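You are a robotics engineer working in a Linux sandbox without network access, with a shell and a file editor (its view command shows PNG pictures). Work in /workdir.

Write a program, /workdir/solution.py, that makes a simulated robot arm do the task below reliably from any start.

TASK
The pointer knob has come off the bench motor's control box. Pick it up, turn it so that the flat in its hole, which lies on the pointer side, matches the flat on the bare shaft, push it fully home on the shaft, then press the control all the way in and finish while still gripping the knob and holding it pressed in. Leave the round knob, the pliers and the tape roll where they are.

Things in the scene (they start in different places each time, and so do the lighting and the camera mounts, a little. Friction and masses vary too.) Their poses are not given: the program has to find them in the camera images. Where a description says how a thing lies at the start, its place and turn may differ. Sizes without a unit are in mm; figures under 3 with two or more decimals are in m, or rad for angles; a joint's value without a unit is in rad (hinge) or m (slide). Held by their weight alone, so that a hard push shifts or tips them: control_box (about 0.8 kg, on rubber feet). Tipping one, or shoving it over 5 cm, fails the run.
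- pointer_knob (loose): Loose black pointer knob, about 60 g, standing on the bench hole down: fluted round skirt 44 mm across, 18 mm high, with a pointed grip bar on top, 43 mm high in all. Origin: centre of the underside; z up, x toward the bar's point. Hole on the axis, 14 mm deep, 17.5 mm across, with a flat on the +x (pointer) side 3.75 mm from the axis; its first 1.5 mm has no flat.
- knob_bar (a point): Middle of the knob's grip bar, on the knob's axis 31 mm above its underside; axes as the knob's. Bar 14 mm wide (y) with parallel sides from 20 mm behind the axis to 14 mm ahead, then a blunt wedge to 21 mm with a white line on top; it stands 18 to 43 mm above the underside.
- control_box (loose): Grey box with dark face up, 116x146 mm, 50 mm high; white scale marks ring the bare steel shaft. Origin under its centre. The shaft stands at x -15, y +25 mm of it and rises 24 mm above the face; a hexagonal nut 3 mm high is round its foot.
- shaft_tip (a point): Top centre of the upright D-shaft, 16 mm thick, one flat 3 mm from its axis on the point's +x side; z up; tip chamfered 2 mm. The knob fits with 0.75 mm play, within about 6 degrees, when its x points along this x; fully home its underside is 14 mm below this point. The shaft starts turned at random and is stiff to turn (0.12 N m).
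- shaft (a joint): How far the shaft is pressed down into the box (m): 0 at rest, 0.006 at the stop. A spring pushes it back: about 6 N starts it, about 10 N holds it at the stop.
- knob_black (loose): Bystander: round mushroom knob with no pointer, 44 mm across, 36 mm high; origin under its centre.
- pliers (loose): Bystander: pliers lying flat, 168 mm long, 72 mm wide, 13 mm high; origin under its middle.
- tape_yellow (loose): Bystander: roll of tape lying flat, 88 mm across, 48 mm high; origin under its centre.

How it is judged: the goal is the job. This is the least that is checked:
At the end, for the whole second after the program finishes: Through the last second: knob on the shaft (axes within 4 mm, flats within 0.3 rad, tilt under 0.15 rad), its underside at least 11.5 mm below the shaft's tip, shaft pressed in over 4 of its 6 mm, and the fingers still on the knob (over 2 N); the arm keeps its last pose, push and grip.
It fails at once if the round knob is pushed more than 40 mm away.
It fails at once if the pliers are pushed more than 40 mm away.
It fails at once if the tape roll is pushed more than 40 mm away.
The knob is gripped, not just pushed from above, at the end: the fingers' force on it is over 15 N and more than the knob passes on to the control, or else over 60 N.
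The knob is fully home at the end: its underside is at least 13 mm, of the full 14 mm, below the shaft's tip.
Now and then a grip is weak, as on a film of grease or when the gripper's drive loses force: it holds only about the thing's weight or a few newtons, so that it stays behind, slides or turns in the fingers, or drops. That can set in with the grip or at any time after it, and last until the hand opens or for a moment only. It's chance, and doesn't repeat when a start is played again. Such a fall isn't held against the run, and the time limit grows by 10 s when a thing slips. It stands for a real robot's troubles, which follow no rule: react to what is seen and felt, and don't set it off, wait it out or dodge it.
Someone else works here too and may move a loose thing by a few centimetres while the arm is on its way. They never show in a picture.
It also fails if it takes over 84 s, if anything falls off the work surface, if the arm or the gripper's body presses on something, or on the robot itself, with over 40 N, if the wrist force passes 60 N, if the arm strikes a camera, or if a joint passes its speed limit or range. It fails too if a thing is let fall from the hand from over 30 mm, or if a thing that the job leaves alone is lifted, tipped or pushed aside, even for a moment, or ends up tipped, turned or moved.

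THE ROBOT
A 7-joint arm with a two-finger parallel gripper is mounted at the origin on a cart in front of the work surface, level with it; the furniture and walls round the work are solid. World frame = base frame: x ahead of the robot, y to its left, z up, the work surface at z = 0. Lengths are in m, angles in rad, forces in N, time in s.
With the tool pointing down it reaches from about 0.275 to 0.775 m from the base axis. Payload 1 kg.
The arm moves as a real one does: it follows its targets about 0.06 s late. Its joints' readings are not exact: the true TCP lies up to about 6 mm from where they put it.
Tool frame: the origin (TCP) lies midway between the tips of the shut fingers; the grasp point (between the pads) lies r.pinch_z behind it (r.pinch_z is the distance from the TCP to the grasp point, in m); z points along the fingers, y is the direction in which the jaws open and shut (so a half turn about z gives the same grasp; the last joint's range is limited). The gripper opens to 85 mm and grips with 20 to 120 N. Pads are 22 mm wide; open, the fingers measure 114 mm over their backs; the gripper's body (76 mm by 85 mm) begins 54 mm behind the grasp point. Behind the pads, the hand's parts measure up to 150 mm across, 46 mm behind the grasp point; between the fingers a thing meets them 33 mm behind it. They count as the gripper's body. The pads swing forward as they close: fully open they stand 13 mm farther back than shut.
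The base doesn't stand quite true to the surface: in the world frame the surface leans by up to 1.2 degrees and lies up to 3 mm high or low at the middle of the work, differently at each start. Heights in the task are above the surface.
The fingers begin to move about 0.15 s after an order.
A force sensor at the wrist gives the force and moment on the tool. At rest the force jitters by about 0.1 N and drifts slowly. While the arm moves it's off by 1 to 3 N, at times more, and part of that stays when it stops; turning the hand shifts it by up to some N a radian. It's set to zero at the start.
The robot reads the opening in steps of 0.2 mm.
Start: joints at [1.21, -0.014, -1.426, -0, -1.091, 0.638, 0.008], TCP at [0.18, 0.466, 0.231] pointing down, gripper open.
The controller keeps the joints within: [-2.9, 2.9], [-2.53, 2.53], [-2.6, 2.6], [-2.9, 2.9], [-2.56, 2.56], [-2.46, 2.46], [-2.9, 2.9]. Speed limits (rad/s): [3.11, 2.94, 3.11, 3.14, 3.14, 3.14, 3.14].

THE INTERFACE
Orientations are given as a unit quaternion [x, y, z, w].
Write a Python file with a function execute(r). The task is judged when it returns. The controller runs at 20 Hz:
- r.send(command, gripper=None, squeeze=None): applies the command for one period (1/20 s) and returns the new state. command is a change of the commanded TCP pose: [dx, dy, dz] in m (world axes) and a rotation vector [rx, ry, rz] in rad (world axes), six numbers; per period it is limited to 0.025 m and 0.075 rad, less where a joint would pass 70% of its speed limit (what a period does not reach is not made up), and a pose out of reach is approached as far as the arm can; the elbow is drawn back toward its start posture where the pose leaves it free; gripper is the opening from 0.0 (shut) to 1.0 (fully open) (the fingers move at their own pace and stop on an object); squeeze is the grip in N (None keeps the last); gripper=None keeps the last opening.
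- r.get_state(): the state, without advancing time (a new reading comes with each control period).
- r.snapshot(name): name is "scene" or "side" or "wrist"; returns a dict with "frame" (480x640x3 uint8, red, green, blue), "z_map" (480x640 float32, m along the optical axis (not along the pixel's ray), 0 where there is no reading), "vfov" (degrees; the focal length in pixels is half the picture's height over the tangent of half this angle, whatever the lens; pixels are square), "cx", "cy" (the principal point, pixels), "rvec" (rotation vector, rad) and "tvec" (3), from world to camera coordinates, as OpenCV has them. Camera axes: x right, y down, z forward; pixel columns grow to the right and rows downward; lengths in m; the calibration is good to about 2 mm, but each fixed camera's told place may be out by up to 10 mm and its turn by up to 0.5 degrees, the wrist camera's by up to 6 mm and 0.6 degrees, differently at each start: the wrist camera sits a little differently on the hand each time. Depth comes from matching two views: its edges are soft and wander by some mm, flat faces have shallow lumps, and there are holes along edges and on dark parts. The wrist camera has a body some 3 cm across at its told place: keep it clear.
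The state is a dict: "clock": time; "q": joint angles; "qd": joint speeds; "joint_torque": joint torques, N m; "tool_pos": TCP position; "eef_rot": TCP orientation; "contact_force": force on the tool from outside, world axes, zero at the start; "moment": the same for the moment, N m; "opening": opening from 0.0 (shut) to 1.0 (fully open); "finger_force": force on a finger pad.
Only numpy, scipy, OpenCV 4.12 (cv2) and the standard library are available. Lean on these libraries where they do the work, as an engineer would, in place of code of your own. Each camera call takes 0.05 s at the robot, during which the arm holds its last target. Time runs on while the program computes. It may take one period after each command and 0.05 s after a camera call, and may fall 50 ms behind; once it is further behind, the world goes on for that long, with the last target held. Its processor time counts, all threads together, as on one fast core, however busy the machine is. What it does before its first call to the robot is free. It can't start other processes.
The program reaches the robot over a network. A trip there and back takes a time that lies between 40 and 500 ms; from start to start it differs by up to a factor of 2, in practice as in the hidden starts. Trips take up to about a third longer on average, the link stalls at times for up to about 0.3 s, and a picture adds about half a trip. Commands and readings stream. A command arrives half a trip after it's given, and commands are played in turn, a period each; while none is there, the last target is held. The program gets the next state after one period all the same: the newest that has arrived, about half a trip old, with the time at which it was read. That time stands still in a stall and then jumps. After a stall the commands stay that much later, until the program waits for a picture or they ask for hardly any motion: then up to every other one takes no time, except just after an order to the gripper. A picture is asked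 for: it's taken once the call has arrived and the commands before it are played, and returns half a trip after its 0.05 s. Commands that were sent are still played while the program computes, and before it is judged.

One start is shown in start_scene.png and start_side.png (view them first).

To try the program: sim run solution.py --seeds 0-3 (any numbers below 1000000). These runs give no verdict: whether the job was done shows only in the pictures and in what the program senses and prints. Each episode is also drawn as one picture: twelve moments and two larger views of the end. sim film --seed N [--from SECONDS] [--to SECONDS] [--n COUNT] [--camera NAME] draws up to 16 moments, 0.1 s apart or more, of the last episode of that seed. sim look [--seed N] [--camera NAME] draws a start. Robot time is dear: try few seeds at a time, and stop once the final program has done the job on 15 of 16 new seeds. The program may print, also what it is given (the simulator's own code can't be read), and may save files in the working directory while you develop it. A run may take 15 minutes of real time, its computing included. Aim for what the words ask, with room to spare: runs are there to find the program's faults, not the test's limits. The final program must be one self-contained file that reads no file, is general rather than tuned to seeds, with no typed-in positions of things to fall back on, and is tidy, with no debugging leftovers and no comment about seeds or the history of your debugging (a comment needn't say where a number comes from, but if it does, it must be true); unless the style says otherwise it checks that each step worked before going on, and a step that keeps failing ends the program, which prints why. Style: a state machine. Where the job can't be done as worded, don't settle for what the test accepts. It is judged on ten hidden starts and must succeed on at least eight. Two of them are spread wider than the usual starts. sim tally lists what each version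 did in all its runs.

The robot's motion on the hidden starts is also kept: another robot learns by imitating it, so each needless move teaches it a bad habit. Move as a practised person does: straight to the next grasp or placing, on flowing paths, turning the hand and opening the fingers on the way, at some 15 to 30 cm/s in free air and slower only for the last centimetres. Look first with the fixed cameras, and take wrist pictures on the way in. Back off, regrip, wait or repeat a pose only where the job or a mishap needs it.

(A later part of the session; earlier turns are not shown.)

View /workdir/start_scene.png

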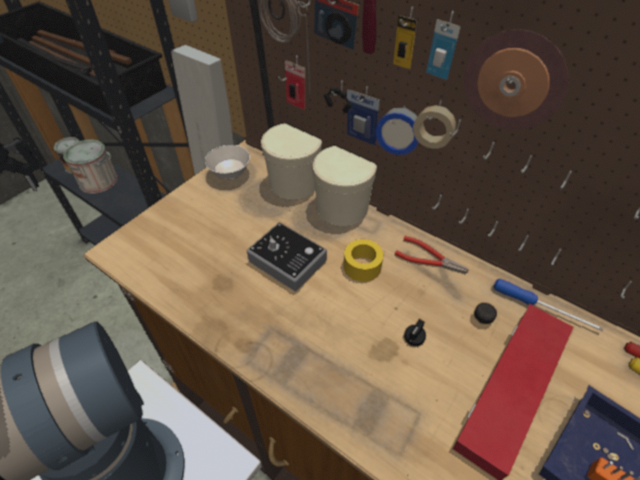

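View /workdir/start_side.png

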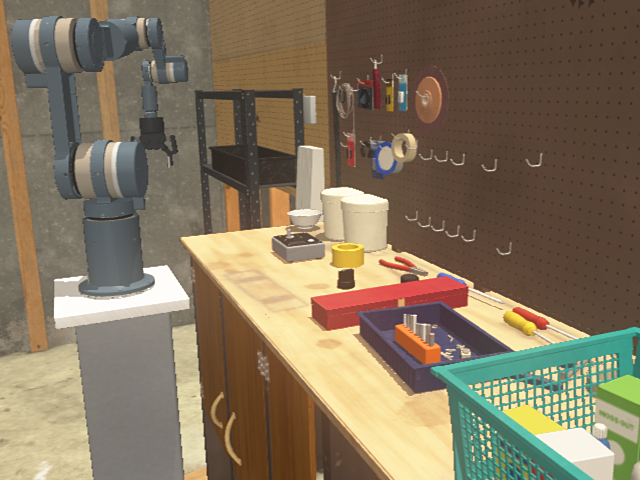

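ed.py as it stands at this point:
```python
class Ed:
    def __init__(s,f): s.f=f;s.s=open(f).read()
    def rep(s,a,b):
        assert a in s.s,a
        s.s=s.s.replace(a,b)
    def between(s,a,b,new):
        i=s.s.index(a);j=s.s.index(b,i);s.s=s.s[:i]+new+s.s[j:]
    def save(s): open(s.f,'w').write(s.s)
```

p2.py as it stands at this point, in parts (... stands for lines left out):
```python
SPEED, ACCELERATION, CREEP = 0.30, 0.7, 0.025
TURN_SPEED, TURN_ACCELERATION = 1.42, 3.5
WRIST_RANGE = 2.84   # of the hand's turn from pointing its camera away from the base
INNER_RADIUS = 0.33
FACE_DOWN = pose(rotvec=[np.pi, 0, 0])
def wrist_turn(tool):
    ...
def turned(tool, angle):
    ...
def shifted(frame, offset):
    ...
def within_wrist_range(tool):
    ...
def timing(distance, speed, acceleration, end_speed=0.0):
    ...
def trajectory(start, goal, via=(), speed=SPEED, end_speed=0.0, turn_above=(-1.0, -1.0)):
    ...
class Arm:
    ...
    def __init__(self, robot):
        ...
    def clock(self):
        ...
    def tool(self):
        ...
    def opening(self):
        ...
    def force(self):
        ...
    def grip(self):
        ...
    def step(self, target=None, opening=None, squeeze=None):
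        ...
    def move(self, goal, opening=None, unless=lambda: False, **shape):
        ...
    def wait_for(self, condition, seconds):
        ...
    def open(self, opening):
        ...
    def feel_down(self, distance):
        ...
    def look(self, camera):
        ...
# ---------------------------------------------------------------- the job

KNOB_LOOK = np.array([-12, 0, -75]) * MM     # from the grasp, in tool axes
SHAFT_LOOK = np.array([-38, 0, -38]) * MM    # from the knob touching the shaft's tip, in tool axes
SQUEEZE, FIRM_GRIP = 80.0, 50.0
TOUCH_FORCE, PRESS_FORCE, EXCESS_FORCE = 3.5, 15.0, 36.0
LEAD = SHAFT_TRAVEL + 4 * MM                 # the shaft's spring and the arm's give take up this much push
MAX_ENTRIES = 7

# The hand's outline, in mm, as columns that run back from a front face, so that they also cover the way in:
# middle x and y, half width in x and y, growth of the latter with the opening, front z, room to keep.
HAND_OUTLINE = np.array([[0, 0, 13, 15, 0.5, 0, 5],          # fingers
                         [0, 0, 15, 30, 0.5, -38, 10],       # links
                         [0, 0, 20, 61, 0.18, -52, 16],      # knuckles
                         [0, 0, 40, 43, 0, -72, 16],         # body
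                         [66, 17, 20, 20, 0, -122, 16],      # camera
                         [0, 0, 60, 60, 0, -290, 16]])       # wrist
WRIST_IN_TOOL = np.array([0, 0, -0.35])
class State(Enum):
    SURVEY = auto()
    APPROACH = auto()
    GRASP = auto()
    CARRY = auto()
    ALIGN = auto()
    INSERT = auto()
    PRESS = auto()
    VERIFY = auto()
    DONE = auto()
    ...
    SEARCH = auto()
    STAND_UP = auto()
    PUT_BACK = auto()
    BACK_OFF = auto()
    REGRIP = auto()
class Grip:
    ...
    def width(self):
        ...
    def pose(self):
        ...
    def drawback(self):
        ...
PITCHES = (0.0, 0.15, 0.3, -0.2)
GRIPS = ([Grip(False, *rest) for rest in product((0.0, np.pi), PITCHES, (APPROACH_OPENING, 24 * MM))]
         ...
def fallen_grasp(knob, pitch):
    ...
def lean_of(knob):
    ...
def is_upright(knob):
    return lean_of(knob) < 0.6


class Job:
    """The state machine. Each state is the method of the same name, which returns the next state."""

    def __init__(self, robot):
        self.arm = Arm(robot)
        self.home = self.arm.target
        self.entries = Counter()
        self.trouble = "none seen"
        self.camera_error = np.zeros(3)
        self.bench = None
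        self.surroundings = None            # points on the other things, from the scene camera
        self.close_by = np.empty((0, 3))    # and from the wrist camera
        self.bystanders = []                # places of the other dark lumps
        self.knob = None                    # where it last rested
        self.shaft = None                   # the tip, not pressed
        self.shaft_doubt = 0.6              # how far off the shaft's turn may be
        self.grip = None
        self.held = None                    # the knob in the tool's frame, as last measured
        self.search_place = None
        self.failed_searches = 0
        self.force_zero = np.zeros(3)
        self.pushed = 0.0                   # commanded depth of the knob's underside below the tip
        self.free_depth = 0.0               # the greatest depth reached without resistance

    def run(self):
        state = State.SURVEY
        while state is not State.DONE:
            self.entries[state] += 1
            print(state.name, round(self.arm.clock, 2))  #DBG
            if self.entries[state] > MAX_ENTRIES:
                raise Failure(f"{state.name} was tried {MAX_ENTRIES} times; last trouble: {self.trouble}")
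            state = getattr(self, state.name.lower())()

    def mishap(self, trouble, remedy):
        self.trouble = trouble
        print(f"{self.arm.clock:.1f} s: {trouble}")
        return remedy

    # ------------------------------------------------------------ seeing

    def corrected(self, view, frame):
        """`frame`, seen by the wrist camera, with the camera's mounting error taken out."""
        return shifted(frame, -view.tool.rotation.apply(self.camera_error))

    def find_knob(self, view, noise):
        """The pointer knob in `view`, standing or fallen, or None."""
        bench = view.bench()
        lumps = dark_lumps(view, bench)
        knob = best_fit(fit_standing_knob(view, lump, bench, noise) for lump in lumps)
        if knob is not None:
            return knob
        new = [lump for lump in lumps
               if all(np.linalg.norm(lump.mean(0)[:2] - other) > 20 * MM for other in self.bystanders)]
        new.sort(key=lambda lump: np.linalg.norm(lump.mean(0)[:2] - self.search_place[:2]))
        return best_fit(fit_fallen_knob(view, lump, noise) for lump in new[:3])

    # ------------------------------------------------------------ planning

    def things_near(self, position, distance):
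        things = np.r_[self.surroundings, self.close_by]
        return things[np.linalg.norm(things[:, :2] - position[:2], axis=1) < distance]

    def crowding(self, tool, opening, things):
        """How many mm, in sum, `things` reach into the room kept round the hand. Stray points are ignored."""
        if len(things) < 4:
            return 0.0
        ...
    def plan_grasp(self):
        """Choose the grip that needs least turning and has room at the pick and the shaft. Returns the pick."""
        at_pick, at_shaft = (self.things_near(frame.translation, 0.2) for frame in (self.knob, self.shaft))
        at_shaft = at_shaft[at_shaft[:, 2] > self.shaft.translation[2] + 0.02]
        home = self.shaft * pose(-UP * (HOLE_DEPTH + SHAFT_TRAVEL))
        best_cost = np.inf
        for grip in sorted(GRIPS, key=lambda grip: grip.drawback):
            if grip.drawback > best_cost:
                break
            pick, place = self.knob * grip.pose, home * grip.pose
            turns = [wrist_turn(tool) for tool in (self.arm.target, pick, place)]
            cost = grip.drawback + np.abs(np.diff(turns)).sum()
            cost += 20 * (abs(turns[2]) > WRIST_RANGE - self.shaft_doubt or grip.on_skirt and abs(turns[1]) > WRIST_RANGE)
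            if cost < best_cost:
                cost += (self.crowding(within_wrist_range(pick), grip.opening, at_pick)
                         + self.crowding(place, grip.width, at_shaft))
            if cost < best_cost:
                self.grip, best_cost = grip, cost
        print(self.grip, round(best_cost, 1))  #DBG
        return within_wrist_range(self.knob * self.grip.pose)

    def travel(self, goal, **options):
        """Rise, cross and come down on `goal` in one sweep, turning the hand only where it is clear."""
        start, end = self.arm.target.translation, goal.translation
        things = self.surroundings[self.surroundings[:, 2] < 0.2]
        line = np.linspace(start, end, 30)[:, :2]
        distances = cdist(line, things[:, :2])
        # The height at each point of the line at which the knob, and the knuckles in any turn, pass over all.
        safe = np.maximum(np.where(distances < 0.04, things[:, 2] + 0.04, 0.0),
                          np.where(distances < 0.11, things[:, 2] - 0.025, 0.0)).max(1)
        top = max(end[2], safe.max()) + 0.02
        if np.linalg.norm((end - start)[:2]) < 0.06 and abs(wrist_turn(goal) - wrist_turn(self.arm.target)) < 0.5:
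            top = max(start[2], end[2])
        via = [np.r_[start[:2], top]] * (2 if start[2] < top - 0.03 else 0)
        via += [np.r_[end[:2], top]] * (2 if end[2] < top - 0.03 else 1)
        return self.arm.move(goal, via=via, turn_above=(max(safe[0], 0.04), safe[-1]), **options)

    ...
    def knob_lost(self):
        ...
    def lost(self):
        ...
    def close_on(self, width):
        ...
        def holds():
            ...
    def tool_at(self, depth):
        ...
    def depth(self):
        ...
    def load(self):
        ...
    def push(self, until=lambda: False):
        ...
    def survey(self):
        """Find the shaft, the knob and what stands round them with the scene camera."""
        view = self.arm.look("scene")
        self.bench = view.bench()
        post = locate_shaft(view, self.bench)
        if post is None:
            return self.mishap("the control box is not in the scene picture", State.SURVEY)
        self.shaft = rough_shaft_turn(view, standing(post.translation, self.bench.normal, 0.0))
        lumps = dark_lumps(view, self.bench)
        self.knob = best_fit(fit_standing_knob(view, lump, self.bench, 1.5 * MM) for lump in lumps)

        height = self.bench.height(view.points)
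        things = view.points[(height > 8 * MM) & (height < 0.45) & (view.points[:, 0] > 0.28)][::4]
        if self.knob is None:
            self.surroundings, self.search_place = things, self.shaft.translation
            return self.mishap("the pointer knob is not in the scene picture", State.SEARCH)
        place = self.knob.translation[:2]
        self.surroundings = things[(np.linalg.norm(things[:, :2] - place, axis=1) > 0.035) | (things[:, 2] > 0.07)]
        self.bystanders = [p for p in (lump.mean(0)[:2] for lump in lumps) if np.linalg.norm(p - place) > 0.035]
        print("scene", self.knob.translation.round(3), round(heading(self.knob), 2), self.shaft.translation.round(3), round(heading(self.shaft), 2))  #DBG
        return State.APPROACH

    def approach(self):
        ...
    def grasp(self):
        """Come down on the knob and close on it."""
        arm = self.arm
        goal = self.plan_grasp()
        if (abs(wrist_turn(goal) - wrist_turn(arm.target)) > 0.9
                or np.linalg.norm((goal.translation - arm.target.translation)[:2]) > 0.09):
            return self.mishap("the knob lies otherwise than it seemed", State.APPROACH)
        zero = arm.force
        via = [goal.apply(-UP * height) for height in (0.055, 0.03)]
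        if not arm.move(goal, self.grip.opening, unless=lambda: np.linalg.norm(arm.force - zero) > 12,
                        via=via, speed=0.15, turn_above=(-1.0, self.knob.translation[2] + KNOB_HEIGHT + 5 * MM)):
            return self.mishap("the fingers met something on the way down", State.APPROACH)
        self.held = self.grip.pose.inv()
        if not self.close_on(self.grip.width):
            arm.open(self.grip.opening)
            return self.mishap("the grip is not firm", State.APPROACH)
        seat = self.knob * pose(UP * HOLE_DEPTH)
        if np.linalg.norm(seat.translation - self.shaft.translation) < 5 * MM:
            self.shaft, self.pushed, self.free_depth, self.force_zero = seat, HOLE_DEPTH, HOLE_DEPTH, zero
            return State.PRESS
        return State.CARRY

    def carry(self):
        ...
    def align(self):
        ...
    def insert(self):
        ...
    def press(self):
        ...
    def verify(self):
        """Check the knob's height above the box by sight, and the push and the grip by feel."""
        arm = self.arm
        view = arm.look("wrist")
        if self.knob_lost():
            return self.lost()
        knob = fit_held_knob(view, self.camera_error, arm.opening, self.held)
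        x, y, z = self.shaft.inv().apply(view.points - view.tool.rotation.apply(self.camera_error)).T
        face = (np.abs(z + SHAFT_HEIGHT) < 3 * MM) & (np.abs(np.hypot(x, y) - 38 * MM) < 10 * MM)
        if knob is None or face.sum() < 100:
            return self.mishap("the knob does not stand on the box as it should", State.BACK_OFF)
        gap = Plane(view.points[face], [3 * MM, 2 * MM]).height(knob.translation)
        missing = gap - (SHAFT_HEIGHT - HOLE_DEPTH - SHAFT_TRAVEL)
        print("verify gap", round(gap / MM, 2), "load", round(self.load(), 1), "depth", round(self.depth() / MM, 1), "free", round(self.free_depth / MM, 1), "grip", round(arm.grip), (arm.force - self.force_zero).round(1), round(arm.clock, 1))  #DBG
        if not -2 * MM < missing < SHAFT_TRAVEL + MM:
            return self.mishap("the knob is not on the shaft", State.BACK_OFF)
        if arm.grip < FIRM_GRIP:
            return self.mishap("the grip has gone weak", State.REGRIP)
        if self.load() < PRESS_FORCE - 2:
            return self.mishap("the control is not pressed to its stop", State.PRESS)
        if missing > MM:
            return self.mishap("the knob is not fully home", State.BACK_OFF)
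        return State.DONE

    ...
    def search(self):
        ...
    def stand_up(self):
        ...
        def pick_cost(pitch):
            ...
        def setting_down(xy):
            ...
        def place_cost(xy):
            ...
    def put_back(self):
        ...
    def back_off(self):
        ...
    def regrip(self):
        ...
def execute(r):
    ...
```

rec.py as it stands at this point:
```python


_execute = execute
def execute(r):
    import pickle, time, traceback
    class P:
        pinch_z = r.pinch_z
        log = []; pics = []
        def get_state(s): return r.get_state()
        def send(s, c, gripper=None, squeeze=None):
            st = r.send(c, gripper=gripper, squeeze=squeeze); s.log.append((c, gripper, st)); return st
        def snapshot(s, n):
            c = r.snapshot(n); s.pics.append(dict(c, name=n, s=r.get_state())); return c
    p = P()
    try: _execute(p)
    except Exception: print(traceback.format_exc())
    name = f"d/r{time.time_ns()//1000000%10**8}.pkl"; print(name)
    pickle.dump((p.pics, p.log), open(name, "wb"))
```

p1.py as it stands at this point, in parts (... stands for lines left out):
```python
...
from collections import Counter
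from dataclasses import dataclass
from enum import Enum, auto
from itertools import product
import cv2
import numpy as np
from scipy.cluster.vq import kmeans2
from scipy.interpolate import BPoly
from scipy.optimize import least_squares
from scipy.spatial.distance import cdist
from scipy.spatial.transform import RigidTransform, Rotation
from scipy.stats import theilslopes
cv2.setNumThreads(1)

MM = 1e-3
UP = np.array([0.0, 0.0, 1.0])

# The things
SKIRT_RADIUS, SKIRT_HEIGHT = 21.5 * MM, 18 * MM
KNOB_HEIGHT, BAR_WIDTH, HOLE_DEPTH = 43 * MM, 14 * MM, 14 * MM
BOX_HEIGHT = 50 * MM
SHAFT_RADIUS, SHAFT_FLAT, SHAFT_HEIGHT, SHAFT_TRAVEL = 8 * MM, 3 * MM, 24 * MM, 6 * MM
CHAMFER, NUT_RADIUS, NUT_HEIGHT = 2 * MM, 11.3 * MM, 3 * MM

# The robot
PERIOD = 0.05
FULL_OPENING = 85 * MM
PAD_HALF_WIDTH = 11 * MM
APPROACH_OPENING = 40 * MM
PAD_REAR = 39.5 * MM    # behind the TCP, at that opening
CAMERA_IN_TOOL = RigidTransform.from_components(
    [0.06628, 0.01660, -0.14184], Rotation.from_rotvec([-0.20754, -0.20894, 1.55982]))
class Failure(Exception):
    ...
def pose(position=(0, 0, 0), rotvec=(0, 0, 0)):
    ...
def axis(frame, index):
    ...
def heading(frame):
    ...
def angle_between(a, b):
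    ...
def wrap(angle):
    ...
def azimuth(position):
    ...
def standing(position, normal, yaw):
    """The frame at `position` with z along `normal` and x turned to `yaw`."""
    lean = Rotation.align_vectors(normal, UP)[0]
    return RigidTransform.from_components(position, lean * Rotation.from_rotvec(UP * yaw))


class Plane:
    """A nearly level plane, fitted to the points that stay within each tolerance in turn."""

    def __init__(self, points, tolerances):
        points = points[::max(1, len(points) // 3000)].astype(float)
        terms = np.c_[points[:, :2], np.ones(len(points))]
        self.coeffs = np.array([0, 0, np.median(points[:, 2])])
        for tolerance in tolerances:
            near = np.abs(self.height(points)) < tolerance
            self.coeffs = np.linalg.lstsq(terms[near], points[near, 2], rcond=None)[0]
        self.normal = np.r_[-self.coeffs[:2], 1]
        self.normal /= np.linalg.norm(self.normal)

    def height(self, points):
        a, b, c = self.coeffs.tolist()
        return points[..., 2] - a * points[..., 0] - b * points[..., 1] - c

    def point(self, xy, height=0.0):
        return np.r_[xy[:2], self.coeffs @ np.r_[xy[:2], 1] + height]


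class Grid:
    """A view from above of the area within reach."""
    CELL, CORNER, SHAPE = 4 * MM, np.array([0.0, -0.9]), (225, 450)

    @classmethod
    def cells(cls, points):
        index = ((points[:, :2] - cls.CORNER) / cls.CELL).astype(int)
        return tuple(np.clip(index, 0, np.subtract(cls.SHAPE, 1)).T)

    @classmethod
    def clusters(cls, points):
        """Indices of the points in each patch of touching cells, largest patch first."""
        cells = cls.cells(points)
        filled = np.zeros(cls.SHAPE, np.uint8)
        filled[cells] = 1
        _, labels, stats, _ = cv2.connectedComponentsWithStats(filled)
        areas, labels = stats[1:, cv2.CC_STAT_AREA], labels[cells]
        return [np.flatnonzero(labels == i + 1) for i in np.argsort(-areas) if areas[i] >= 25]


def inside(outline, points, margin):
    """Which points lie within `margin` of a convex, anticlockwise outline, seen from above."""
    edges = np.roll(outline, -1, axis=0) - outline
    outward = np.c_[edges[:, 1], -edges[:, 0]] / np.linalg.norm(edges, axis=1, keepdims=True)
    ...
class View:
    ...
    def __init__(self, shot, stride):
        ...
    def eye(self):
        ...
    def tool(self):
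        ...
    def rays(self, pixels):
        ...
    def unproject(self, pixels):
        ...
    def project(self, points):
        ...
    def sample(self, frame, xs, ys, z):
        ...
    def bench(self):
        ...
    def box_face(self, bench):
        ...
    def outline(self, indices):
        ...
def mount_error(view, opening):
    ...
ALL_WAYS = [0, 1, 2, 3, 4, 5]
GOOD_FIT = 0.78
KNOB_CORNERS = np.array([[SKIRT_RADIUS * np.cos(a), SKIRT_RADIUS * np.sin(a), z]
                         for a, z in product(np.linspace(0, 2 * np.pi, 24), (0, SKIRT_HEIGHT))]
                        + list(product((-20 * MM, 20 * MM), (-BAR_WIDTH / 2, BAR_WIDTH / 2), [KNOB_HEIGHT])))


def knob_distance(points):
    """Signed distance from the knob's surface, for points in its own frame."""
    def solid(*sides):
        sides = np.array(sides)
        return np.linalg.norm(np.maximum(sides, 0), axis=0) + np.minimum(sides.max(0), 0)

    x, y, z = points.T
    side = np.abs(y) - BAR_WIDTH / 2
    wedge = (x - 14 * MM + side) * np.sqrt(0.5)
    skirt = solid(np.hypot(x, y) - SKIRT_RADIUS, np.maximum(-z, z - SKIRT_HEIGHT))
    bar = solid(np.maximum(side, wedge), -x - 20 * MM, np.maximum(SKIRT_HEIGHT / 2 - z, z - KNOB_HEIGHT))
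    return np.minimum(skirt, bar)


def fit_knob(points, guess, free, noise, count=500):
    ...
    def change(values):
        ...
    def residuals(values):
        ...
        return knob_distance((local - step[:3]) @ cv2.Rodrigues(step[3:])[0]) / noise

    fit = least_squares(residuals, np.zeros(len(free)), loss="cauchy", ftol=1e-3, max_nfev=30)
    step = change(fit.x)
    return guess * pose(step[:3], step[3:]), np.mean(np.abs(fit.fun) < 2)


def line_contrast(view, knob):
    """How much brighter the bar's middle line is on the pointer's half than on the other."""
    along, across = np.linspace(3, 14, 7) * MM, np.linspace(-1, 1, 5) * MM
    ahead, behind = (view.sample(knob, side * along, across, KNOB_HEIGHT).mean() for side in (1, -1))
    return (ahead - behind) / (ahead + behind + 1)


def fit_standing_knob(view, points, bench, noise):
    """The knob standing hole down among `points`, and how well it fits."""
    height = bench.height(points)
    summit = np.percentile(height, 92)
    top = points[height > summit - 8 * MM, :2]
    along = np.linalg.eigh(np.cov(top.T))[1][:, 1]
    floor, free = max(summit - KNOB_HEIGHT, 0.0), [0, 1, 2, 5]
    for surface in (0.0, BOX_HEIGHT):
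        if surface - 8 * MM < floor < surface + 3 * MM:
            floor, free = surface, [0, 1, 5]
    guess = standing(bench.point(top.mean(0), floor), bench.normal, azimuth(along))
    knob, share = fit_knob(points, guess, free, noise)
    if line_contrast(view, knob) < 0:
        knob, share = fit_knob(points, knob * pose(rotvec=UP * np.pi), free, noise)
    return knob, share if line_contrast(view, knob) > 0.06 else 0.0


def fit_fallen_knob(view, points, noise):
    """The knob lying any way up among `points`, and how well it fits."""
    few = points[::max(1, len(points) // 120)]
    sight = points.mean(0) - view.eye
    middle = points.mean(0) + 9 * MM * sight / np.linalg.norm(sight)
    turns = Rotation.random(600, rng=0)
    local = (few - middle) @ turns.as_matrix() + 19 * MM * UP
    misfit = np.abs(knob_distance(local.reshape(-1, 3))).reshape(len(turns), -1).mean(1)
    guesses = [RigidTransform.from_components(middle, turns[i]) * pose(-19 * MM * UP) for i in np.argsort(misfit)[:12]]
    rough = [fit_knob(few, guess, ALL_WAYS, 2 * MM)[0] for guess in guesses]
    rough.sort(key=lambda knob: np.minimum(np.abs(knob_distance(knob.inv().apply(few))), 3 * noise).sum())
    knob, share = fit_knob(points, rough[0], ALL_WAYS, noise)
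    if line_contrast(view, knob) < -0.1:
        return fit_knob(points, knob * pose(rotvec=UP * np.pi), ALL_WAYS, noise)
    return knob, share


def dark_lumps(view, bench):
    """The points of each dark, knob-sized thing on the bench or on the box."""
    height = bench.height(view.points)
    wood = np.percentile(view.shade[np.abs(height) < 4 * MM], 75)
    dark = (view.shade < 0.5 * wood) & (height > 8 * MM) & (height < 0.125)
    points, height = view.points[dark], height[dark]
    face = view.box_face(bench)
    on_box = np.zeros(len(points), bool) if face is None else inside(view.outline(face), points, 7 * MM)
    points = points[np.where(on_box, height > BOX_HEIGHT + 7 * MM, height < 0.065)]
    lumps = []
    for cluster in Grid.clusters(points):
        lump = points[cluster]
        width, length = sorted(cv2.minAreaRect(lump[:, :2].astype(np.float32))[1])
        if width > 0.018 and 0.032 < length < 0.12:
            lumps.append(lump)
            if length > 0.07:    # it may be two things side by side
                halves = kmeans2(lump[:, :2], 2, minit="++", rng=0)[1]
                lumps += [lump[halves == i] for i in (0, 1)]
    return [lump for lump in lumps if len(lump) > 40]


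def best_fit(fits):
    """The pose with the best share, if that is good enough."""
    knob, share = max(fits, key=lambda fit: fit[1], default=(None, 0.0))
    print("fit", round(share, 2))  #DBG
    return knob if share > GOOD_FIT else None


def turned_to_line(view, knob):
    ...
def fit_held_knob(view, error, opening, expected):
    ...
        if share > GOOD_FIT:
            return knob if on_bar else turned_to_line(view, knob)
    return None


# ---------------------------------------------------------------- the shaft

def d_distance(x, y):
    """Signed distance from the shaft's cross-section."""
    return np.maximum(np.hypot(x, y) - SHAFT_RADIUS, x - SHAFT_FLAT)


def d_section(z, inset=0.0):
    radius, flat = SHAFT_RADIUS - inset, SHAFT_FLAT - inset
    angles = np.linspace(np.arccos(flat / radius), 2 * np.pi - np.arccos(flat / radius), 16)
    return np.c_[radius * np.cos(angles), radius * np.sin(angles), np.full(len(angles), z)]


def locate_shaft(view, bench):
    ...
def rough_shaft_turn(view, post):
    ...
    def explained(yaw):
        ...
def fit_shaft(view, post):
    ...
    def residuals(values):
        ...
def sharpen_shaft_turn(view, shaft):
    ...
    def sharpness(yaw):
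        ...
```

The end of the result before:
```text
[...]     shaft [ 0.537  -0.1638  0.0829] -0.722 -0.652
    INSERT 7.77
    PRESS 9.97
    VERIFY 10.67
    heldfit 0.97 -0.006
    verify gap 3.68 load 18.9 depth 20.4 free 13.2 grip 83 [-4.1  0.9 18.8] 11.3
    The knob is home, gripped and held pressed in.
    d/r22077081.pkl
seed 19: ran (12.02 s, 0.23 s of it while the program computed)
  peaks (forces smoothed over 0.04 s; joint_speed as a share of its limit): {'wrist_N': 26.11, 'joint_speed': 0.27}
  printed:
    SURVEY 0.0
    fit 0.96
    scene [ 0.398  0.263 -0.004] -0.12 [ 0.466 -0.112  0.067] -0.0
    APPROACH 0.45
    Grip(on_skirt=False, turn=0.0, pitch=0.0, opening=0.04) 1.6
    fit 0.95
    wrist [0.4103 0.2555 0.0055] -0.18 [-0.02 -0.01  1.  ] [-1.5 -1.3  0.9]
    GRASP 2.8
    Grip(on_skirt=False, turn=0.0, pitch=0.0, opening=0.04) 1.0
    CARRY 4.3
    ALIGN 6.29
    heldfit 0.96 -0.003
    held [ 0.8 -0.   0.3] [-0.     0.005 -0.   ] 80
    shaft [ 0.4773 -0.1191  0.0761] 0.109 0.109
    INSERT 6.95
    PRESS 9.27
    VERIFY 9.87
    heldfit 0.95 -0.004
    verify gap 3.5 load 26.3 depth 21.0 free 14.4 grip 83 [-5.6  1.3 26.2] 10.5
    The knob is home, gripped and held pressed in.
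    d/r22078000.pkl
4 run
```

```bash
cd /workdir; python3 - <<'E'
from ed import Ed
e=Ed('p2.py')
e.rep("if missing > MM:","if missing > 0.7 * MM:")
e.rep("abs(wrist_turn(goal) - wrist_turn(self.arm.target)) < 0.5:","abs(wrist_turn(goal) - wrist_turn(self.arm.target)) < 0.25:")
e.rep("""        if (abs(wrist_turn(goal) - wrist_turn(arm.target)) > 0.9
""","""        beside_tall_thing = (self.things_near(goal.translation, 0.11)[:, 2] > goal.translation[2] + 0.06).any()
        if (abs(wrist_turn(goal) - wrist_turn(arm.target)) > (0.3 if beside_tall_thing else 0.9)
""")
e.save()
E
cat > fA.py <<'E'

_ins=Job.insert
def ins(self):
    if self.entries[State.INSERT]==1: self.shaft=self.shaft*pose(rotvec=UP*0.22)
    return _ins(self)
Job.insert=ins
_sv=Job.survey
def sv(self):
    s=_sv(self); self.shaft=shifted(self.shaft,[-0.03,-0.01,0]); return s
Job.survey=sv
E
cat > fB.py <<'E'

_ins=Job.insert
def ins(self):
    if self.entries[State.INSERT]==1: self.shaft=self.shaft*pose([0.004,0.003,0])
    return _ins(self)
Job.insert=ins
_al=Job.align
def al(self):
    s=_al(self)
    if self.entries[State.ALIGN]==1: self.held=None; return State.PUT_BACK
    return s
Job.align=al
E
cat > fD.py <<'E'

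_cy=Job.carry
def cy(self):
    if self.entries[State.CARRY]==1:
        st=self.arm.step
        def step(target=None,opening=None,squeeze=None):
            d=np.linalg.norm((self.arm.target.translation-self.shaft.translation)[:2])
            if d<DROP and not hasattr(self,'n'): self.n=0
            if hasattr(self,'n'):
                self.n+=1
                if self.n==1: opening=0.02
                if self.n==7: opening=0.0
            st(target,opening,squeeze)
        self.arm.step=step
    return _cy(self)
Job.carry=cy
DROP=0.13
E
cat p1.py p2.py fA.py rec.py > devA.py; cat p1.py p2.py fB.py rec.py > devB.py; cat p1.py p2.py fD.py rec.py > devD.py
F='drawn|^    (fit|heldfit|Grip)'
sim run devA.py --seeds 20 | grep -Ev "$F"; sim run devB.py --seeds 21 | grep -Ev "$F"; sim run devD.py --seeds 22,23 | grep -Ev "$F"
```

```text
seed 20: ran (17.26 s, 0.16 s of it while the program computed)
  peaks (forces smoothed over 0.04 s; joint_speed as a share of its limit): {'wrist_N': 20.49, 'joint_speed': 0.46}; upsets: ['pointer_knob was moved 26 mm at 2.3 s']
  printed:
    SURVEY 0.0
    scene [0.513 0.144 0.003] -0.71 [ 0.443 -0.251  0.081] 2.88
    APPROACH 0.52
    wrist [0.4902 0.1619 0.0023] -0.7 [-0.02  0.02  1.  ] [-0.3  1.8 -1. ]
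    GRASP 3.73
    CARRY 5.42
    ALIGN 8.07
    held [0.6 0.  0.1] [-0.    -0.008  0.   ] 80
    shaft [ 0.4465 -0.2477  0.0822] -0.035 -0.035
    CARRY 8.81
    ALIGN 11.33
    held [ 0.5 -0.   0.1] [ 0.    -0.004  0.   ] 80
    shaft [ 0.448  -0.2449  0.0824] -0.023 -0.023
    INSERT 12.04
    PRESS 14.32
    VERIFY 15.03
    verify gap 3.74 load 19.0 depth 20.1 free 12.6 grip 83 [-0.9  3.5 18.9] 15.7
    The knob is home, gripped and held pressed in.
    d/r22127458.pkl
1 run
seed 21: ran (30.63 s, 0.26 s of it while the program computed)
  peaks (forces smoothed over 0.04 s; joint_speed as a share of its limit): {'wrist_N': 20.02, 'joint_speed': 0.65}
  printed:
    SURVEY 0.0
    scene [ 0.504 -0.059  0.019] 0.32 [0.495 0.125 0.092] -0.52
    APPROACH 0.53
    wrist [ 0.5051 -0.0611  0.0087] 0.29 [0.01 0.01 1.  ] [ 1.7  1.7 -0.6]
    GRASP 4.17
    CARRY 5.89
    ALIGN 7.39
    held [ 0.3 -0.2  0.1] [0.    0.002 0.   ] 81
    shaft [0.5014 0.1214 0.0822] -0.125 -0.125
    PUT_BACK 8.22
    APPROACH 15.07
    wrist [ 0.505  -0.0609  0.0087] 0.29 [0.01 0.01 1.  ] [ 1.7  1.7 -0.5]
    GRASP 16.65
    CARRY 18.32
    ALIGN 19.73
    held [ 1.  -0.1  0.2] [-0.    -0.001  0.   ] 80
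    shaft [0.5026 0.122  0.0822] -0.139 -0.139
    INSERT 20.58
    VERIFY 22.55
    verify gap 17.44 load 14.8 depth 6.8 free 0.0 grip 82 [-2.5 -1.  14.9] 23.4
    23.4 s: the knob is not on the shaft
    BACK_OFF 23.35
    CARRY 23.81
    ALIGN 24.36
    held [ 1.  -0.2  0.2] [ 0.     0.004 -0.   ] 80
    shaft [0.5023 0.1217 0.0821] -0.092 -0.092
    INSERT 25.25
    PRESS 27.58
    VERIFY 28.3
    verify gap 3.48 load 20.1 depth 20.7 free 13.6 grip 83 [-4.7 -1.1 20.1] 29.1
    The knob is home, gripped and held pressed in.
    d/r22171809.pkl
1 run
seed 22: stopped at 53.24 s: the arm or the gripper's body pressed on something with over 40 N (arm wrist2 on pegboard_back_c0) (53.24 s, 4.2 s of it while the program computed)
  peaks (forces smoothed over 0.04 s; joint_speed as a share of its limit): {'wrist_N': 22.87, 'joint_speed': 0.74}
  printed:
    SURVEY 0.0
    scene [ 0.554  0.264 -0.008] 2.77 [ 0.495 -0.05   0.068] -0.26
    APPROACH 0.48
    wrist [0.5627 0.259  0.0027] 2.76 [0.01 0.   1.  ] [-2.5  2.1  2.7]
    GRASP 3.53
    CARRY 5.13
    8.8 s: the knob slipped out of the fingers
    SEARCH 8.76
    9.6 s: the knob is not to be seen
    SEARCH 9.61
    11.5 s: the knob is not to be seen
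    SEARCH 11.49
    found [0.552 0.092 0.02 ] [-0.01 -0.86 -0.51]
    APPROACH 14.69
    18.6 s: the knob is not under the hand
    SEARCH 18.6
    found [ 0.696 -0.392 -0.006] [0.01 0.   1.  ]
    APPROACH 19.59
    wrist [ 0.6305 -0.375   0.0371] -0.55 [ 0.52  0.85 -0.09] [-2.1  2.1  2.7]
    23.1 s: the knob has fallen over
    STAND_UP 23.06
    29.2 s: the grip on the skirt is not firm
    APPROACH 29.19
    wrist [ 0.7198 -0.4068 -0.0069] 1.61 [-0.05  0.4   0.91] [-2.3  2.2  2.8]
    GRASP 30.8
    30.8 s: the knob lies otherwise than it seemed
    APPROACH 30.8
    wrist [ 0.7317 -0.4088 -0.0061] -1.53 [-0.01  0.2   0.98] [-2.4  2.1  2.8]
    GRASP 38.28
    38.3 s: the knob lies otherwise than it seemed
    APPROACH 38.28
    43.4 s: the knob is not under the hand
    SEARCH 43.41
    44.5 s: the knob is not to be seen
    SEARCH 44.49
    resync [-0.00254017  0.00835641  0.00698704] [ 0.06095297 -0.03972392  0.13182946]
    found [ 0.727 -0.379 -0.008] [-0.    0.52  0.85]
    APPROACH 47.04
    wrist [ 0.7335 -0.4005  0.0427] -1.49 [-0.13  0.59 -0.8 ] [-2.4  2.1  2.7]
    50.2 s: the knob has fallen over
    STAND_UP 50.17
seed 23: stopped at 13.59 s: the arm or the gripper's body pressed on something with over 40 N (gripper body on pegboard_back_c0) (13.59 s, 0.63 s of it while the program computed)
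  peaks (forces smoothed over 0.04 s; joint_speed as a share of its limit): {'wrist_N': 43.93, 'joint_speed': 0.37}; upsets: ['pointer_knob was moved 27 mm at 3.3 s']
  printed:
    SURVEY 0.0
    scene [ 0.569 -0.126  0.007] 3.09 [0.555 0.155 0.079] -0.26
    APPROACH 0.49
    wrist [ 0.5941 -0.1129  0.0095] 3.08 [-0.02  0.01  1.  ] [-1.7  2.1 -3.4]
    GRASP 4.86
    CARRY 6.48
    9.5 s: the knob slipped out of the fingers
    SEARCH 9.53
    found [ 0.728 -0.339  0.001] [-0.15 -0.57  0.81]
    APPROACH 10.36
2 run
```

```bash
cd /workdir; ls -t pics | head -4; cat > rec.py <<'E'


_execute = execute
def execute(r):
    import pickle, time, traceback
    class P:
        pinch_z = r.pinch_z
        log = []; pics = []
        def get_state(s): return r.get_state()
        def send(s, c, gripper=None, squeeze=None):
            st = r.send(c, gripper=gripper, squeeze=squeeze); s.log.append((c, gripper, st)); return st
        def snapshot(s, n):
            c = r.snapshot(n); s.pics.append(dict(c, name=n, s=r.get_state())); pickle.dump(s.pics[-1], part); part.flush(); return c
    name = f"d/r{time.time_ns()//1000000%10**8}.pkl"; print(name); part = open(name.replace("d/r", "d/p"), "wb")
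    p = P()
    try: _execute(p)
    except Exception: print(traceback.format_exc())
    pickle.dump((p.pics, p.log), open(name, "wb"))
E
sim film --seed 22 --from 8 --to 19 --n 6 --camera wrist; sim film --seed 23 --from 8.2 --to 10.2 --n 6 --camera scene
```

View /workdir/pics/part_2_22.png

View /workdir/pics/part_3_23.png

```text
film_38_23.png
film_38_22.png
film_36_21.png
film_35_20.png
picture: /workdir/pics/part_2_22.png
picture: /workdir/pics/part_3_23.png
```

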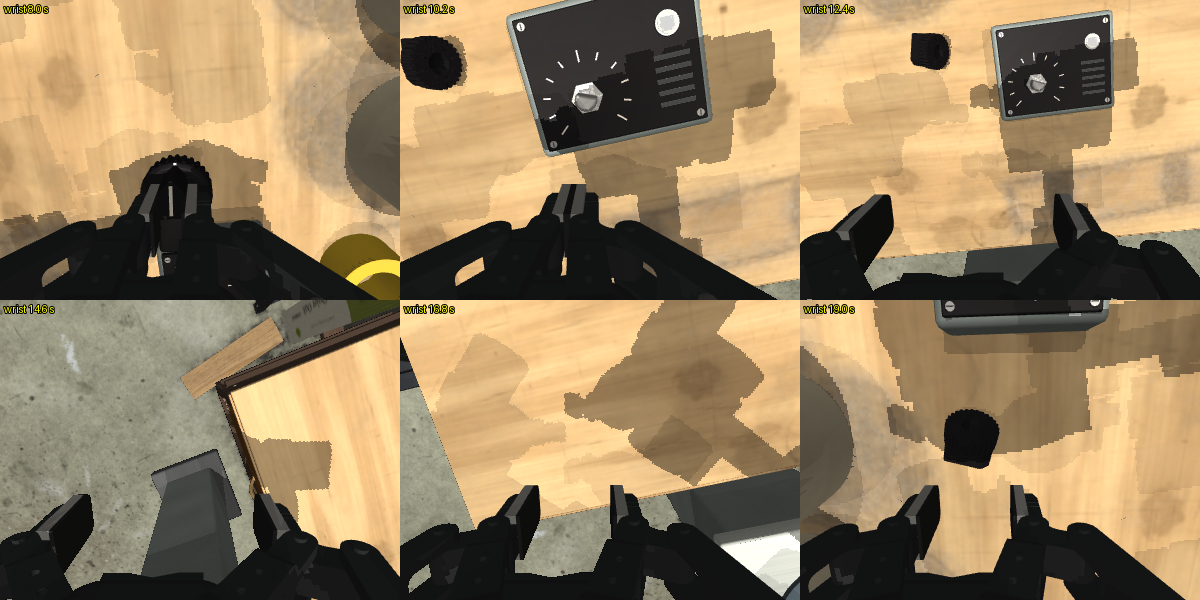

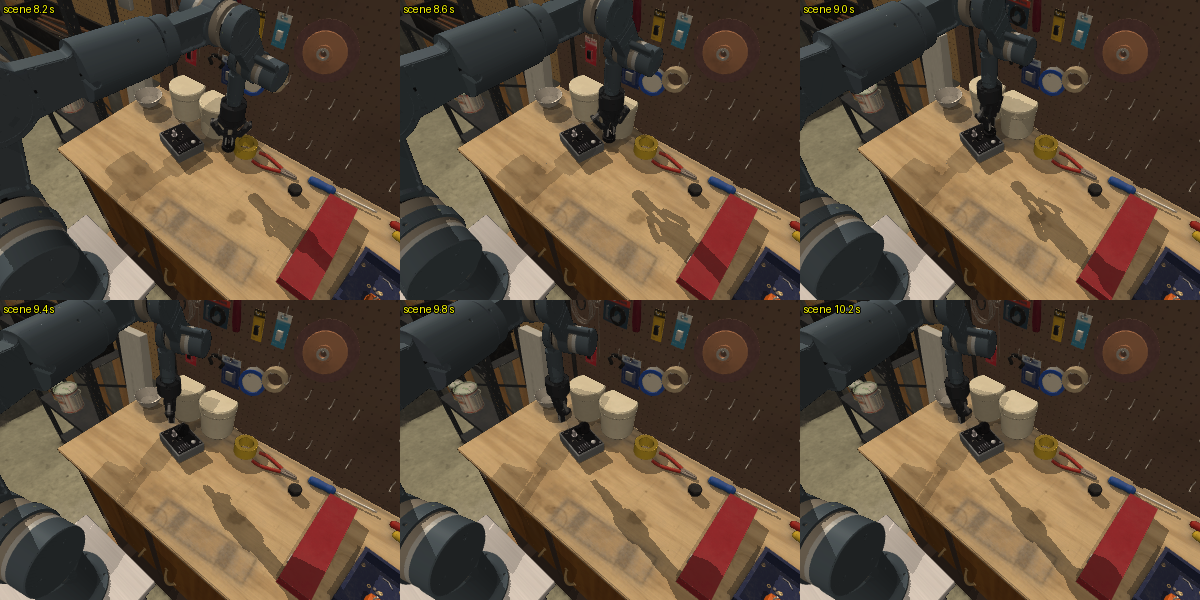

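```bash
cd /workdir; python3 - <<'E'
from ed import Ed
e=Ed('p1.py')
e.rep("""    skirt = solid(np.hypot(x, y) - SKIRT_RADIUS, np.maximum(-z, z - SKIRT_HEIGHT))
    bar = solid(np.maximum(side, wedge), -x - 20 * MM, np.maximum(SKIRT_HEIGHT / 2 - z, z - KNOB_HEIGHT))
    return np.minimum(skirt, bar)
""","""    skirt = solid(np.hypot(x, y) - SKIRT_RADIUS, np.maximum(-z, z - SKIRT_HEIGHT))
    bar = solid(np.maximum(side, wedge), -x - 20 * MM, np.maximum(SKIRT_HEIGHT / 2 - z, z - KNOB_HEIGHT))
    hole = np.maximum(d_distance(x, y) - PLAY, z - HOLE_DEPTH)
    return np.maximum(np.minimum(skirt, bar), -hole)
""")
e.between("def d_distance","def d_section","")
e.rep("def knob_distance",'''def d_distance(x, y):
    """Signed distance from the shaft's cross-section."""
    return np.maximum(np.hypot(x, y) - SHAFT_RADIUS, x - SHAFT_FLAT)


def knob_distance''')
e.rep("KNOB_HEIGHT, BAR_WIDTH, HOLE_DEPTH = 43 * MM, 14 * MM, 14 * MM","KNOB_HEIGHT, BAR_WIDTH, HOLE_DEPTH, PLAY = 43 * MM, 14 * MM, 14 * MM, 0.75 * MM")
e.rep("def line_contrast",'''def solidity(view, knob):
    """The share of the knob's inside that the depth picture does not see through."""
    grid = np.mgrid[-20:21:4, -20:21:4, 3:41:4].reshape(3, -1).T * MM
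    core = knob.apply(grid[knob_distance(grid) < -2.5 * MM])
    cols, rows = np.clip(np.round(view.project(core)).astype(int), 0, np.subtract(view.depth.shape[::-1], 1)).T
    return np.mean(view.depth[rows, cols] < view.camera.inv().apply(core)[:, 2] + 3 * MM)


def line_contrast''')
e.rep("    return knob, share if line_contrast(view, knob) > 0.06 else 0.0","    return knob, share * solidity(view, knob) if line_contrast(view, knob) > 0.06 else 0.0")
e.between("def fit_fallen_knob","def dark_lumps",'''def fit_fallen_knob(view, points, noise):
    """The knob lying any way up among `points`, and how well it fits."""
    few = points[::max(1, len(points) // 120)]
    sight = points.mean(0) - view.eye
    middle = np.median(points, axis=0) + 9 * MM * sight / np.linalg.norm(sight)
    turns = Rotation.random(800, rng=0)
    local = (few - middle) @ turns.as_matrix() + 17 * MM * UP
    misfit = np.minimum(np.abs(knob_distance(local.reshape(-1, 3))), 6 * MM).reshape(len(turns), -1).mean(1)

    def refined(knob, points, noise):
        knob, share = fit_knob(points, knob, ALL_WAYS, noise)
        return knob, share * solidity(view, knob)

    guesses = [RigidTransform.from_components(middle, turns[i]) * pose(-17 * MM * UP) for i in np.argsort(misfit)[:16]]
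    rough = sorted((refined(guess, few, 1.5 * MM) for guess in guesses), key=lambda fit: -fit[1])
    return max((refined(knob, points, noise) for knob, _ in rough[:3]), key=lambda fit: fit[1])


''')
e.rep("def best_fit(fits):","def best_fit(fits, good=GOOD_FIT):")
e.rep("    return knob if share > GOOD_FIT else None\n\n\ndef turned","    return knob if share > good else None\n\n\ndef turned")
e.rep("""    @classmethod
    def clusters""","""    @classmethod
    def skyline(cls, points, spread):
        \"\"\"The z of the highest of `points` within `spread` of each cell.\"\"\"
        heights = np.zeros(cls.SHAPE, np.float32)
        np.maximum.at(heights, cls.cells(points), points[:, 2])
        size = 2 * round(spread / cls.CELL) + 1
        return cv2.dilate(heights, cv2.getStructuringElement(cv2.MORPH_ELLIPSE, (size, size)))

    @classmethod
    def clusters""")
e.save()
e=Ed('p2.py')
e.between("    def find_knob","    # ------------------------------------------------------------ planning",'''    def find_knob(self, view, noise):
        """The pointer knob in `view`, standing or fallen, or None."""
        bench = view.bench()
        hand = self.arm.tool.apply(-UP * 0.015)
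        lumps = [lump for lump in dark_lumps(view, bench) if np.linalg.norm(lump.mean(0) - hand) > 0.025]
        knob = best_fit(fit_standing_knob(view, lump, bench, noise) for lump in lumps)
        if knob is not None:
            return knob
        # A fallen knob has too plain a shape to go by alone: it must also rise where nothing did before.
        skyline = Grid.skyline(self.surroundings, 12 * MM)
        new = [lump for lump in lumps if np.mean(lump[:, 2] > skyline[Grid.cells(lump)] + 10 * MM) > 0.4]
        knob = best_fit((fit_fallen_knob(view, lump, noise) for lump in sorted(new, key=len)[-3:]), good=0.65)
        if knob is not None and is_upright(knob) and line_contrast(view, knob) < 0:
            return knob * pose(rotvec=UP * np.pi)
        return knob

''')
e.rep("        self.bystanders = []                # places of the other dark lumps\n","")
e.between("        self.bystanders = [p for","        print(\"scene\"","")
e.rep("        print(self.grip,","        if best_cost > NO_ROOM:\n            raise Failure(\"there is no room for the hand round the knob\")\n        print(self.grip,")
e.rep("MAX_ENTRIES = 7","NO_ROOM = 80.0                               # crowding at which the hand would surely collide\nMAX_ENTRIES = 7")
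e.save()
E
cat > syn.py <<'E'
from p1 import *
import p1,pickle,glob,time
p1.print=lambda *a:None
rng=np.random.default_rng(1)
def shot(knob,eye,look,noise):
    z=look-eye;z/=np.linalg.norm(z);x=np.cross(z,[np.cos(rng.uniform(0,7)),np.sin(rng.uniform(0,7)),0.1]);x/=np.linalg.norm(x);Rm=np.c_[x,np.cross(z,x),z]
    inv=RigidTransform.from_components(eye,Rotation.from_matrix(Rm)).inv()
    c=dict(frame=np.full((480,640,3),200,'u1'),z_map=np.ones((480,640),'f4'),vfov=56.7,cx=320,cy=240,rvec=inv.rotation.as_rotvec(),tvec=inv.translation)
    v=View(c,8);px=np.stack(np.meshgrid(np.arange(640),np.arange(480)),-1).reshape(-1,2);d=v.rays(px);t=-eye[2]/d[:,2]
    m=np.flatnonzero(np.linalg.norm(px-v.project(knob.apply(UP*.02)),axis=1)<v.focal*.04/np.linalg.norm(look-eye)*1.2);s=np.full(len(m),np.linalg.norm(knob.translation-eye)*.9-.06);ki=knob.inv()
    for i in range(70):
        e=knob_distance(ki.apply(eye+d[m]*s[:,None]));s+=.8*e
    hit=m[(e<1e-4)&(s<t[m])];t[hit]=s[(e<1e-4)&(s<t[m])];c['frame'].reshape(-1,3)[hit]=20;c['frame']=cv2.GaussianBlur(c['frame'],(0,0),.8)
    c['z_map']=(cv2.GaussianBlur(t.reshape(480,640),(0,0),1.4)+rng.normal(0,noise,(480,640))).astype('f4');return c
for dist,noise,stride in((.22,.7*MM,2),(.4,.8*MM,2),(.95,1.5*MM,1)):
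  for i in range(12):
    tilt,roll=[(121,90),(121,-90),(90,rng.uniform(-40,40)),(180,0),(92,180),(121,90)][i%6]
    Rk=Rotation.from_euler('ZYZ',[rng.uniform(0,360),tilt,roll],degrees=True);k=RigidTransform.from_components([.5,0,-Rk.apply(KNOB_CORNERS)[:,2].min()],Rk)
    el=.75 if dist>.9 else .28;eye=np.array([.5-dist*np.sin(el),0,dist*np.cos(el)])
    v=View(shot(k,eye,np.array([.5,0,0.]),noise),stride);L=dark_lumps(v,v.bench());t=time.time()
    if not L: print('nolump');continue
    f,sh=fit_fallen_knob(v,L[0],noise);print(dist,tilt,len(L),round(sh,2),'axis err',np.degrees(angle_between(axis(f,2),axis(k,2))).round(),'pos',(np.linalg.norm(f.translation-k.translation)*1e3).round(1),round(time.time()-t,2))
for f in sorted(glob.glob('d/r*.pkl')):
    pics,log=pickle.load(open(f,'rb'));v=View(pics[0],1);b=v.bench()
    print(f,sorted([round(float(fit_standing_knob(v,l,b,1.5*MM)[1]),2) for l in dark_lumps(v,b)])[-3:],end=' ')
    v=View(pics[1],2);b=v.bench();print(sorted([round(float(fit_standing_knob(v,l,b,.7*MM)[1]),2) for l in dark_lumps(v,b)])[-3:])
E
OMP_NUM_THREADS=1 python3 syn.py
```

```text
0.22 121 1 0.95 axis err 0.0 pos 0.1 0.12
0.22 121 1 0.92 axis err 0.0 pos 0.1 0.11
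0.22 90 1 0.33 axis err 32.0 pos 16.2 0.13
0.22 180 1 0.47 axis err 92.0 pos 22.3 0.12
0.22 92 1 0.29 axis err 137.0 pos 39.8 0.13
0.22 121 1 0.95 axis err 0.0 pos 0.1 0.11
0.22 121 1 0.94 axis err 0.0 pos 0.2 0.1
0.22 121 1 0.94 axis err 0.0 pos 0.1 0.1
0.22 90 1 0.94 axis err 0.0 pos 0.3 0.11
0.22 180 1 0.49 axis err 92.0 pos 24.5 0.12
0.22 92 1 0.94 axis err 0.0 pos 0.3 0.12
0.22 121 1 0.94 axis err 0.0 pos 0.1 0.1
0.4 121 1 0.88 axis err 0.0 pos 0.4 0.1
0.4 121 1 0.9 axis err 0.0 pos 0.3 0.11
0.4 90 1 0.96 axis err 0.0 pos 0.3 0.14
0.4 180 1 0.42 axis err 90.0 pos 21.1 0.1
0.4 92 1 0.95 axis err 0.0 pos 0.2 0.14
0.4 121 1 0.89 axis err 1.0 pos 0.5 0.13
0.4 121 1 0.94 axis err 0.0 pos 0.3 0.1
0.4 121 1 0.91 axis err 0.0 pos 0.2 0.11
0.4 90 1 0.93 axis err 0.0 pos 0.4 0.14
0.4 180 1 0.45 axis err 179.0 pos 18.1 0.11
0.4 92 1 0.94 axis err 0.0 pos 0.4 0.12
0.4 121 1 0.88 axis err 0.0 pos 0.3 0.11
0.95 121 1 0.95 axis err 4.0 pos 1.2 0.1
0.95 121 1 0.89 axis err 2.0 pos 1.7 0.1
0.95 90 1 0.88 axis err 2.0 pos 1.5 0.11
0.95 180 1 0.61 axis err 122.0 pos 25.3 0.1
0.95 92 1 0.85 axis err 4.0 pos 1.5 0.11
0.95 121 1 0.89 axis err 2.0 pos 2.6 0.1
0.95 121 1 0.95 axis err 2.0 pos 1.3 0.1
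0.95 121 1 0.89 axis err 2.0 pos 1.6 0.13
0.95 90 1 0.9 axis err 2.0 pos 1.5 0.12
0.95 180 1 0.59 axis err 92.0 pos 20.6 0.1
0.95 92 1 0.85 axis err 0.0 pos 1.7 0.1
0.95 121 1 0.9 axis err 1.0 pos 2.6 0.11
d/r21308189.pkl [0.48, 0.52, 0.93] [0.93]
d/r21310721.pkl [0.37, 0.43, 0.93] [0.96]
d/r21501300.pkl [0.51, 0.52, 0.96] [0.0, 0.13, 0.96]
d/r21502640.pkl [0.37, 0.48, 0.88] [0.0, 0.25, 0.96]
d/r21503573.pkl [0.24, 0.43, 0.9] [0.94]
d/r21504136.pkl [0.0, 0.07, 0.96] [0.0, 0.8, 0.93]
d/r21525688.pkl [0.09, 0.37, 0.91] [0.01, 0.94]
d/r21527292.pkl [0.2, 0.45, 0.95] [0.94]
d/r21532853.pkl [0.0, 0.0, 0.92] [0.0, 0.0, 0.96]
d/r21538273.pkl [0.41, 0.52, 0.62] [0.94]
d/r21833212.pkl [0.09, 0.37, 0.91] [0.0, 0.04, 0.93]
d/r21834771.pkl [0.0, 0.0, 0.91] [0.0, 0.0, 0.95]
d/r21841446.pkl [0.0, 0.19, 0.48] [0.96]
d/r21857575.pkl [0.0, 0.0, 0.95] [0.94]
d/r21861185.pkl [0.29, 0.46, 0.94] [0.94]
d/r21862126.pkl [0.2, 0.23, 0.91] [0.94]
d/r21874438.pkl [0.3, 0.41, 0.94] [0.94]
d/r22077081.pkl [0.0, 0.34, 0.92] [0.94]
d/r22077934.pkl [0.33, 0.42, 0.95] [0.95]
d/r22078000.pkl [0.06, 0.08, 0.96] [0.95]
d/r22079129.pkl [0.41, 0.41, 0.84] [0.0, 0.03, 0.95]
d/r22127458.pkl [0.0, 0.0, 0.97] [0.93]
d/r22171809.pkl [0.12, 0.33, 0.9] [0.95]
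```

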